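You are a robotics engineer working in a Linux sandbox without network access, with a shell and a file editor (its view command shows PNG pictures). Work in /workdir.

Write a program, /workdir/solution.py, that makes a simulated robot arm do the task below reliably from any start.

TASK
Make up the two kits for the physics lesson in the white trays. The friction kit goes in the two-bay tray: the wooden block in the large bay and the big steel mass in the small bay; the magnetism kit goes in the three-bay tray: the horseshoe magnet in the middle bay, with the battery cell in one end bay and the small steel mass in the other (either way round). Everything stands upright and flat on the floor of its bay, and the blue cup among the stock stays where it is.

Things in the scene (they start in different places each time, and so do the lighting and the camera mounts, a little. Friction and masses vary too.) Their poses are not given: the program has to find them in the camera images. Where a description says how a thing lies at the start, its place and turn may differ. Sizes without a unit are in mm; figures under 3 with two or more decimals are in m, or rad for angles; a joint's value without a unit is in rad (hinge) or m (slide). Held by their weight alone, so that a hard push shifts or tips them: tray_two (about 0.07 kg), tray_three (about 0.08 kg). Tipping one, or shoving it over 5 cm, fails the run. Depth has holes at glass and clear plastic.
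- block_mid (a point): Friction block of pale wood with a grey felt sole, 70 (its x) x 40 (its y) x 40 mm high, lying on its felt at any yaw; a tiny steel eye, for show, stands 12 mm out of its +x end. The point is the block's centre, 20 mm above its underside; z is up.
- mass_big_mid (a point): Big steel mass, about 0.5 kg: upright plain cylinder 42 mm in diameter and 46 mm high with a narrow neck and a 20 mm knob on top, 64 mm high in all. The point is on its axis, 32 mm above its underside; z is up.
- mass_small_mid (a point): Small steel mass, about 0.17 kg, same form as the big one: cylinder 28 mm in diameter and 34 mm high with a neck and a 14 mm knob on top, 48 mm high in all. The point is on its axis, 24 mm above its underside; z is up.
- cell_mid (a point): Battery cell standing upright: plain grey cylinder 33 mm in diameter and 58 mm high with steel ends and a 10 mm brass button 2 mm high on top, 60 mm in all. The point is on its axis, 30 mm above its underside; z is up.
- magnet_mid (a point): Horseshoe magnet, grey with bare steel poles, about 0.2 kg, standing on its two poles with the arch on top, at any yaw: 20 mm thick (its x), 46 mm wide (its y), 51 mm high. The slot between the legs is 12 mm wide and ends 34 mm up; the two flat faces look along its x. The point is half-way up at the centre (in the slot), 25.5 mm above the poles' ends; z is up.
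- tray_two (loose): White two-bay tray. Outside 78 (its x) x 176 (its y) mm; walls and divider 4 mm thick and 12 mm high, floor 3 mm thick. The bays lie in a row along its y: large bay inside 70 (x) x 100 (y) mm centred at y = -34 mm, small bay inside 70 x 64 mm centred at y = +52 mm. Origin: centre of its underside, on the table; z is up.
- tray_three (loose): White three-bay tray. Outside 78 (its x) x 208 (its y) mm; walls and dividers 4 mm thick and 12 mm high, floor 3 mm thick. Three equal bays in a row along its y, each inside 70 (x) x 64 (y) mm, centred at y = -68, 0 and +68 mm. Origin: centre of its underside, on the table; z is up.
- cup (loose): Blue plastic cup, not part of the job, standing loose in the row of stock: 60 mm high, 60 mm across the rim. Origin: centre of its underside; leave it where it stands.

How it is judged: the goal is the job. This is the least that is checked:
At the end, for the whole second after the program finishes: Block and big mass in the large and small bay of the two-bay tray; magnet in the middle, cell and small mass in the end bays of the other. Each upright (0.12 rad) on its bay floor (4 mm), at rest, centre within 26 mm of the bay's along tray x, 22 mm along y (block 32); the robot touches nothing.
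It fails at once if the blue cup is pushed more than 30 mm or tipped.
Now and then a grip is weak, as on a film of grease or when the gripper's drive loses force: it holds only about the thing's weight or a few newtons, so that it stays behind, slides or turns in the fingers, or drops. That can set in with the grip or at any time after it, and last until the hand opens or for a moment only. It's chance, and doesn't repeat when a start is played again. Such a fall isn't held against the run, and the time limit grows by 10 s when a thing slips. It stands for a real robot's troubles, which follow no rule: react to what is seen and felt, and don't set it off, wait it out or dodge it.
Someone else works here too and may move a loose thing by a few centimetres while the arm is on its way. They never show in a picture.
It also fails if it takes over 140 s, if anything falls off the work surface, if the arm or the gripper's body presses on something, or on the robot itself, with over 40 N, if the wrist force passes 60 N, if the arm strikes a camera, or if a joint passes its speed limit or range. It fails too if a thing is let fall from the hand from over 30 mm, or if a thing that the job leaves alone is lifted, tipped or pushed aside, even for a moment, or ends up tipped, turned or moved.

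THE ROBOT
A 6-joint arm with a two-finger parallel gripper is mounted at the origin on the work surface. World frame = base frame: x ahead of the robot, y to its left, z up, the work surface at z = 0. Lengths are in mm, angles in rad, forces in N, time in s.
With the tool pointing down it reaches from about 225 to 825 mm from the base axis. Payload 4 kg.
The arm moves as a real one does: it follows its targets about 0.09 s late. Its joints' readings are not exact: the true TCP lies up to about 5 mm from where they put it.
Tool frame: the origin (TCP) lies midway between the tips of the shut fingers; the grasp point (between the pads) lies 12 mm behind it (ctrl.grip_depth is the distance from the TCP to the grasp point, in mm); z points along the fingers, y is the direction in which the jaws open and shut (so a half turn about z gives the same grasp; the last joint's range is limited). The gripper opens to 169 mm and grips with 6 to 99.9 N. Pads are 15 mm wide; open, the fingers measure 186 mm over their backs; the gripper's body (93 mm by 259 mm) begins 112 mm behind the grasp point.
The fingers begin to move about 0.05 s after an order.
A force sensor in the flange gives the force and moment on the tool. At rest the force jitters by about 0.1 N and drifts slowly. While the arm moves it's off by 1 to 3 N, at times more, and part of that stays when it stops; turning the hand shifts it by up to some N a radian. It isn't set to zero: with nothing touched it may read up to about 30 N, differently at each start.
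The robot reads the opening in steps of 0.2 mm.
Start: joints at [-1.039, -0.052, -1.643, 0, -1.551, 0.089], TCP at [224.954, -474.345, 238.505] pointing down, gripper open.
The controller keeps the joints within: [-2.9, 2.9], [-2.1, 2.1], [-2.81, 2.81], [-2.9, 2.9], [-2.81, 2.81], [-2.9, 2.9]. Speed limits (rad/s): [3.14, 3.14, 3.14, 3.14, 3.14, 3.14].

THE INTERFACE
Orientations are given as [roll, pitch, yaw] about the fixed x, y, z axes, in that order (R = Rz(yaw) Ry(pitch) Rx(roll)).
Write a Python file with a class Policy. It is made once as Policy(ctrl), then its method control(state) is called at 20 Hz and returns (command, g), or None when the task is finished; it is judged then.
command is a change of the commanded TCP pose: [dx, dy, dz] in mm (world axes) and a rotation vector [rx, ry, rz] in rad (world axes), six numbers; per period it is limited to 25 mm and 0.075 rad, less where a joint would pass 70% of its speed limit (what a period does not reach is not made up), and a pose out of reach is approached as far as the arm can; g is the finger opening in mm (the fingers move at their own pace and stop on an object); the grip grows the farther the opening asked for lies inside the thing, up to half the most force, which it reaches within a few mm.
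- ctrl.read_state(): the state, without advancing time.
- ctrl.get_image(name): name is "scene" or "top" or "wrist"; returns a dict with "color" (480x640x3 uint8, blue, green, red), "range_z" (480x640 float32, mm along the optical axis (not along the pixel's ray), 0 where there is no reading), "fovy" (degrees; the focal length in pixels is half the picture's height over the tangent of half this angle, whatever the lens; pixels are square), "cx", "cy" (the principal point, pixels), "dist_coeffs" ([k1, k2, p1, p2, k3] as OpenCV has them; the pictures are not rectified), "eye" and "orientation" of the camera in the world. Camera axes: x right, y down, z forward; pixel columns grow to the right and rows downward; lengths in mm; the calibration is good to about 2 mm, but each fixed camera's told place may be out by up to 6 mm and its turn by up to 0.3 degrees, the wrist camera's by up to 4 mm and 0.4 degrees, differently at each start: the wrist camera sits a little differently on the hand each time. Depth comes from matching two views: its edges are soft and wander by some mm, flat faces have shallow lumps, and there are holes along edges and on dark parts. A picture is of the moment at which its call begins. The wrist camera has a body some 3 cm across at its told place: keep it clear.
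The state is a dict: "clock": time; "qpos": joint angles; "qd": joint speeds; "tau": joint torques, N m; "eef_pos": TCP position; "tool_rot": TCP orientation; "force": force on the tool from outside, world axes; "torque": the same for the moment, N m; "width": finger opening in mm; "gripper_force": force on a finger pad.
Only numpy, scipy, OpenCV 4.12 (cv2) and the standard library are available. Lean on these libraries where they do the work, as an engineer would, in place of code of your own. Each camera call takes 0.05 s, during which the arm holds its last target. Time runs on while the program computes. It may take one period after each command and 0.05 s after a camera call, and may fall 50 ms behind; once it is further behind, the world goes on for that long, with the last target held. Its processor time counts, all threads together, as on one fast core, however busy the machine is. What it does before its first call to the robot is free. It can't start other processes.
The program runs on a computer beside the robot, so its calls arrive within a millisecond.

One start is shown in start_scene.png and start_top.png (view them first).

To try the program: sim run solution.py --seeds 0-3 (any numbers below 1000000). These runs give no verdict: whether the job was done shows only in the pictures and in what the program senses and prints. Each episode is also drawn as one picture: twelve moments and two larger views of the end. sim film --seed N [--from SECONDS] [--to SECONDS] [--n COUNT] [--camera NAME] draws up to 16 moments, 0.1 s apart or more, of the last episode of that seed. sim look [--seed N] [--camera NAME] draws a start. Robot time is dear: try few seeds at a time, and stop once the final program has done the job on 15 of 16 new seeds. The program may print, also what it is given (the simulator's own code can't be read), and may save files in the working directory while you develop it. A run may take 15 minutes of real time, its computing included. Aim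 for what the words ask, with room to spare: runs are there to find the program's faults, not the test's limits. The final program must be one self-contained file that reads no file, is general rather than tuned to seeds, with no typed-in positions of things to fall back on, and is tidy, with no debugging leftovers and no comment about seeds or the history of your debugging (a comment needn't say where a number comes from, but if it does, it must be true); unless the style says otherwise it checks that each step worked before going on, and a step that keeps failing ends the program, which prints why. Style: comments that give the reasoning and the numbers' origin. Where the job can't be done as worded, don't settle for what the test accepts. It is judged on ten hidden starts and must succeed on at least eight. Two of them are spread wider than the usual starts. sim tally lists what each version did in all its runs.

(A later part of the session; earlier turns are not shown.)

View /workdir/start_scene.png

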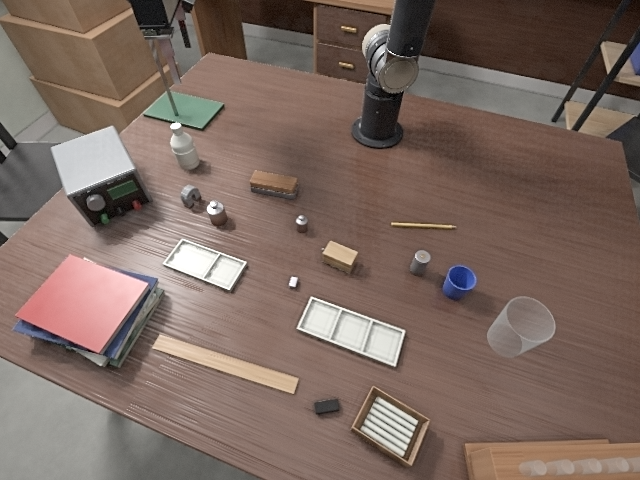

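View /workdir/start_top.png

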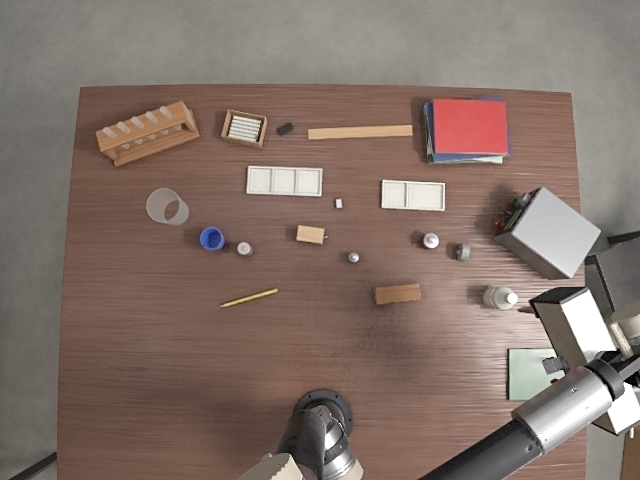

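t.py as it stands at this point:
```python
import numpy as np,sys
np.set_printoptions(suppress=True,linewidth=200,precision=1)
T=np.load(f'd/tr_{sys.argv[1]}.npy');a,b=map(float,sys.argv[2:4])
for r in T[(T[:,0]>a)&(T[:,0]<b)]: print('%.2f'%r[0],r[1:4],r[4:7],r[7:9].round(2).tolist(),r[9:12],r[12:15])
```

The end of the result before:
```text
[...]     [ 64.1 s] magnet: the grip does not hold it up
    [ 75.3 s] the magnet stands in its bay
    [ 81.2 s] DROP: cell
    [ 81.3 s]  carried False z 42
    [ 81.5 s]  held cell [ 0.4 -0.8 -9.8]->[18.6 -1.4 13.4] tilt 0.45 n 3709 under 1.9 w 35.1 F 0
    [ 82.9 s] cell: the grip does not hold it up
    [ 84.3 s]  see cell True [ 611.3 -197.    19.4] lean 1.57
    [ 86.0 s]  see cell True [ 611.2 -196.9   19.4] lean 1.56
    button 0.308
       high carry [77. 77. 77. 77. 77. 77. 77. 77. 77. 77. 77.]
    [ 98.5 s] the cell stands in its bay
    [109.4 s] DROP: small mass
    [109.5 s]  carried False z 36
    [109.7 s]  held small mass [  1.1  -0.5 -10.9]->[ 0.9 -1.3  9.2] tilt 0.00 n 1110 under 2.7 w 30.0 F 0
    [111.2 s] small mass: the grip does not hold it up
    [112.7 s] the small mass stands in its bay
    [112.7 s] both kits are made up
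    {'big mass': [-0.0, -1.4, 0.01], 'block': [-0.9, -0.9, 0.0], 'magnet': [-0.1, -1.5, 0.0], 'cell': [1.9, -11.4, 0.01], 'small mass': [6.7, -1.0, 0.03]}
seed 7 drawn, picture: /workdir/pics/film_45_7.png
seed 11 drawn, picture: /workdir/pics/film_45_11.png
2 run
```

```bash
cd /workdir; python3 t.py 8.59 88 97.5 | awk 'NR%3==0'; sim film --seed 11 --from 86 --to 98.5 --n 12 --camera wrist
```

View /workdir/pics/part_2_11.png

```text
88.11 [ 601.8 -197.7   14.5] [ 603.3 -196.5   27.9] [-0.05, 0.79] [ -2.3   5.8 -15.7] [32.4 49.3 23. ]
88.26 [ 601.5 -197.4   25.6] [ 603.3 -196.5   34.3] [-0.05, 0.79] [ -2.1   5.7 -13.6] [32.4 49.4 23. ]
88.51 [ 602.5 -197.3   31. ] [ 603.3 -196.5   34.3] [-0.05, 0.79] [ -2.5   6.4 -14.3] [32.4 49.4 23. ]
88.78 [ 602.5 -197.5   32.5] [ 603.3 -196.5   39.6] [-0.05, 0.79] [ -2.1   6.1 -15. ] [32.4 49.4 23. ]
88.97 [ 602.5 -197.8   46.1] [ 603.3 -196.5   55.9] [-0.05, 0.79] [ -2.4   5.9 -12.5] [32.2 49.9 23. ]
89.17 [ 602.8 -197.8   63.3] [ 603.3 -196.5   72.4] [-0.05, 0.79] [ -1.8   6.7 -12.5] [32.2 49.9 23. ]
89.38 [ 602.8 -197.7   79.1] [ 603.3 -196.5   87.2] [-0.05, 0.79] [ -1.8   6.1 -12.4] [32.2 49.9 23. ]
89.58 [ 602.8 -197.8   87.3] [ 603.3 -196.4   88.9] [-0.04, 0.78] [ -0.5   6.1 -12.5] [32.2 49.9 23. ]
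89.78 [ 602.7 -198.6   87.7] [ 603.6 -195.4   90.7] [0.02, 0.69] [ -0.5   5.9 -12.7] [32.2 49.9 23. ]
89.97 [ 604.4 -194.6   91.4] [ 604.1 -193.9   92.9] [0.1, 0.57] [ -1.3   8.  -12.4] [32.2 49.9 23. ]
90.17 [ 604.9 -193.5   94.2] [ 604.6 -192.4   95. ] [0.18, 0.45] [ -1.5   6.4 -11.6] [32.2 49.9 23. ]
90.38 [ 605.3 -192.9   96.6] [ 605.  -191.    96.7] [0.26, 0.33] [ -2.5   7.2 -10.1] [32.2 49.9 23. ]
90.58 [ 606.  -190.3   98.3] [ 605.5 -189.5   98.2] [0.34, 0.21] [-3.   7.6 -9.8] [32.2 49.9 23. ]
90.78 [ 606.1 -189.8   99.8] [ 605.9 -188.    99.4] [0.42, 0.09] [-3.4  8.3 -8.9] [32.2 49.9 23. ]
90.97 [ 605.8 -189.1  100.8] [ 606.4 -186.6  100.2] [0.51, -0.03] [-2.5  7.4 -9.2] [32.2 49.9 23. ]
91.17 [ 605.3 -186.5  101.4] [ 606.8 -185.1  100.7] [0.59, -0.15] [-4.8  7.6 -7.8] [32.2 49.9 23. ]
91.38 [ 605.  -186.5  101.6] [ 607.3 -183.6  100.9] [0.67, -0.27] [-5.6  5.9 -7.2] [32.2 49.9 23. ]
91.58 [ 604.7 -185.4  101.1] [ 607.8 -182.1  100.7] [0.75, -0.38] [-7.   6.6 -6.5] [32.2 49.9 23. ]
91.78 [ 606.2 -184.5  102.3] [ 608.2 -180.7  100.2] [0.83, -0.5] [-6.7  5.8 -5.5] [32.2 49.9 23. ]
91.97 [ 605.4 -181.6   98.7] [ 608.7 -179.2   99.3] [0.91, -0.62] [-8.7  5.  -6.6] [32.2 49.9 23. ]
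92.17 [ 605.4 -180.4   97.3] [ 609.1 -177.8   98.2] [0.99, -0.74] [-8.4  5.2 -6.9] [32.2 49.9 23. ]
92.38 [ 605.4 -180.4   95.6] [ 609.2 -177.4   97.9] [1.02, -0.77] [-8.2  5.3 -7.2] [32.2 49.9 23. ]
92.53 [ 607.3 -179.3   96.3] [ 609.2 -177.4   97.9] [1.02, -0.77] [-8.8  4.9 -7.1] [32.2 49.9 23. ]
92.81 [ 608.7 -177.9   96.3] [ 609.6 -177.1   99.6] [1.02, -0.79] [-8.7  4.7 -6.9] [32.2 49.9 23. ]
92.96 [ 609.1 -177.3   95.6] [ 609.8 -177.    98.7] [1.02, -0.8] [-8.9  5.5 -8.6] [32.2 49.9 23. ]
93.11 [ 609.2 -179.    92.5] [ 609.8 -177.    89.8] [1.02, -0.8] [-8.7  5.2 -7.4] [32.2 49.9 23. ]
93.26 [ 609.9 -179.1   82.9] [ 609.8 -177.    79.9] [1.02, -0.8] [-7.7  5.8 -7.5] [32.2 49.9 23. ]
93.41 [ 609.4 -178.7   72.1] [ 609.8 -177.    69.9] [1.02, -0.8] [-8.9  4.9 -7.3] [32.2 49.9 23. ]
93.56 [ 609.3 -178.4   61.7] [ 609.8 -177.    59.9] [1.02, -0.8] [-8.8  5.8 -8.3] [32.2 49.9 23. ]
93.71 [ 609.2 -178.2   51.7] [ 609.8 -177.    50.1] [1.02, -0.8] [-8.4  4.8 -8.5] [32.2 49.9 23. ]
93.86 [ 608.9 -178.    43.5] [ 609.8 -177.    46.6] [1.02, -0.8] [-8.3  5.2 -8.7] [32.2 49.9 23. ]
94.01 [ 609.3 -178.1   41.9] [ 609.8 -177.    43.4] [1.02, -0.8] [-8.9  4.9 -7.1] [32.2 49.9 23. ]
94.16 [ 609.3 -178.1   37.6] [ 609.8 -177.    38.6] [1.02, -0.8] [-8.6  5.6 -8. ] [32.2 49.9 23. ]
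94.31 [ 609.2 -178.    32.6] [ 609.8 -177.    33.7] [1.02, -0.8] [-8.4  5.4 -8. ] [32.2 49.9 23. ]
94.46 [ 609.2 -178.1   27.7] [ 609.8 -177.    29.2] [1.02, -0.8] [-8.5  4.9 -7.8] [32.2 49.9 23. ]
94.61 [ 609.  -178.1   24.7] [ 609.8 -177.    28.4] [1.02, -0.8] [-8.6  5.6 -7.5] [32.2 49.9 23. ]
94.76 [ 609.2 -178.2   24.1] [ 609.8 -177.    26.9] [1.02, -0.8] [-8.4  5.2 -7.3] [32.2 49.9 23. ]
94.91 [ 609.2 -178.2   22.4] [ 609.8 -177.    25.2] [1.02, -0.8] [-8.7  5.1 -7.4] [32.2 49.9 23. ]
95.06 [ 609.4 -178.1   21.2] [ 609.8 -177.    23.5] [1.02, -0.8] [-8.7  5.  -3.4] [32.2 49.9 23. ]
95.21 [ 609.5 -178.2   21.2] [ 609.8 -177.    25.2] [1.02, -0.8] [-8.5  5.3 -2.9] [32.2 49.9 23. ]
95.36 [ 609.5 -178.2   21.2] [ 609.8 -177.    25.2] [1.02, -0.8] [-8.6  5.7 -2.6] [32.2 49.9 26.5]
95.51 [ 609.4 -178.3   21. ] [ 609.8 -177.    25.2] [1.02, -0.8] [-7.5  4.2 -5.7] [33.1  0.3 37. ]
95.66 [ 609.  -178.3   20.7] [ 609.8 -177.    25.2] [1.02, -0.8] [-8.8  5.1 -5.6] [42.1  0.  46.4]
95.81 [ 609.  -178.3   20.7] [ 609.8 -177.    25.2] [1.02, -0.8] [-8.4  4.8 -5.6] [46.1  0.  46.4]
95.96 [ 609.  -178.6   21.3] [ 609.8 -177.    30.3] [1.02, -0.8] [-8.4  5.3 -7.4] [46.3  0.  46.4]
96.11 [ 607.6 -177.6   32.3] [ 609.8 -177.    48.2] [1.02, -0.8] [-9.   5.3 -7.8] [46.5  0.  46.4]
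96.26 [ 608.5 -177.8   51.7] [ 609.8 -177.    63.8] [1.02, -0.8] [-8.6  4.8 -5.7] [46.5  0.  46.4]
96.41 [ 609.4 -178.    61.6] [ 609.8 -177.    66.5] [1.02, -0.8] [-7.5  4.5 -6.7] [46.5  0.  46.4]
96.56 [ 608.4 -177.3   67.8] [ 609.8 -177.    83.1] [1.02, -0.8] [-8.7  4.5 -8.7] [46.5  0.  46.4]
96.71 [ 608.8 -178.    91.8] [ 609.8 -177.   113.3] [1.02, -0.8] [-8.3  5.  -7.8] [46.5  0.  46.4]
96.86 [ 609.5 -178.6  123.9] [ 609.8 -177.   141.7] [1.02, -0.8] [-8.   4.5 -7. ] [46.5  0.  46.4]
97.01 [ 609.8 -178.4  146.6] [ 609.8 -177.   154.8] [1.02, -0.8] [-8.6  4.2 -4.6] [46.5  0.  46.4]
97.16 [ 609.1 -178.1  151.3] [ 609.3 -177.7  155. ] [1.02, -0.78] [-7.9  5.  -6.9] [46.5  0.  46.4]
97.31 [ 606.1 -180.2  149.9] [ 606.9 -181.4  155. ] [1.02, -0.71] [-9.   4.9 -7.1] [46.5  0.  46.4]
97.46 [ 603.1 -184.8  149.9] [ 603.3 -187.2  155. ] [1.02, -0.59] [-8.4  5.3 -6.8] [46.5  0.  46.4]
picture: /workdir/pics/part_2_11.png
```

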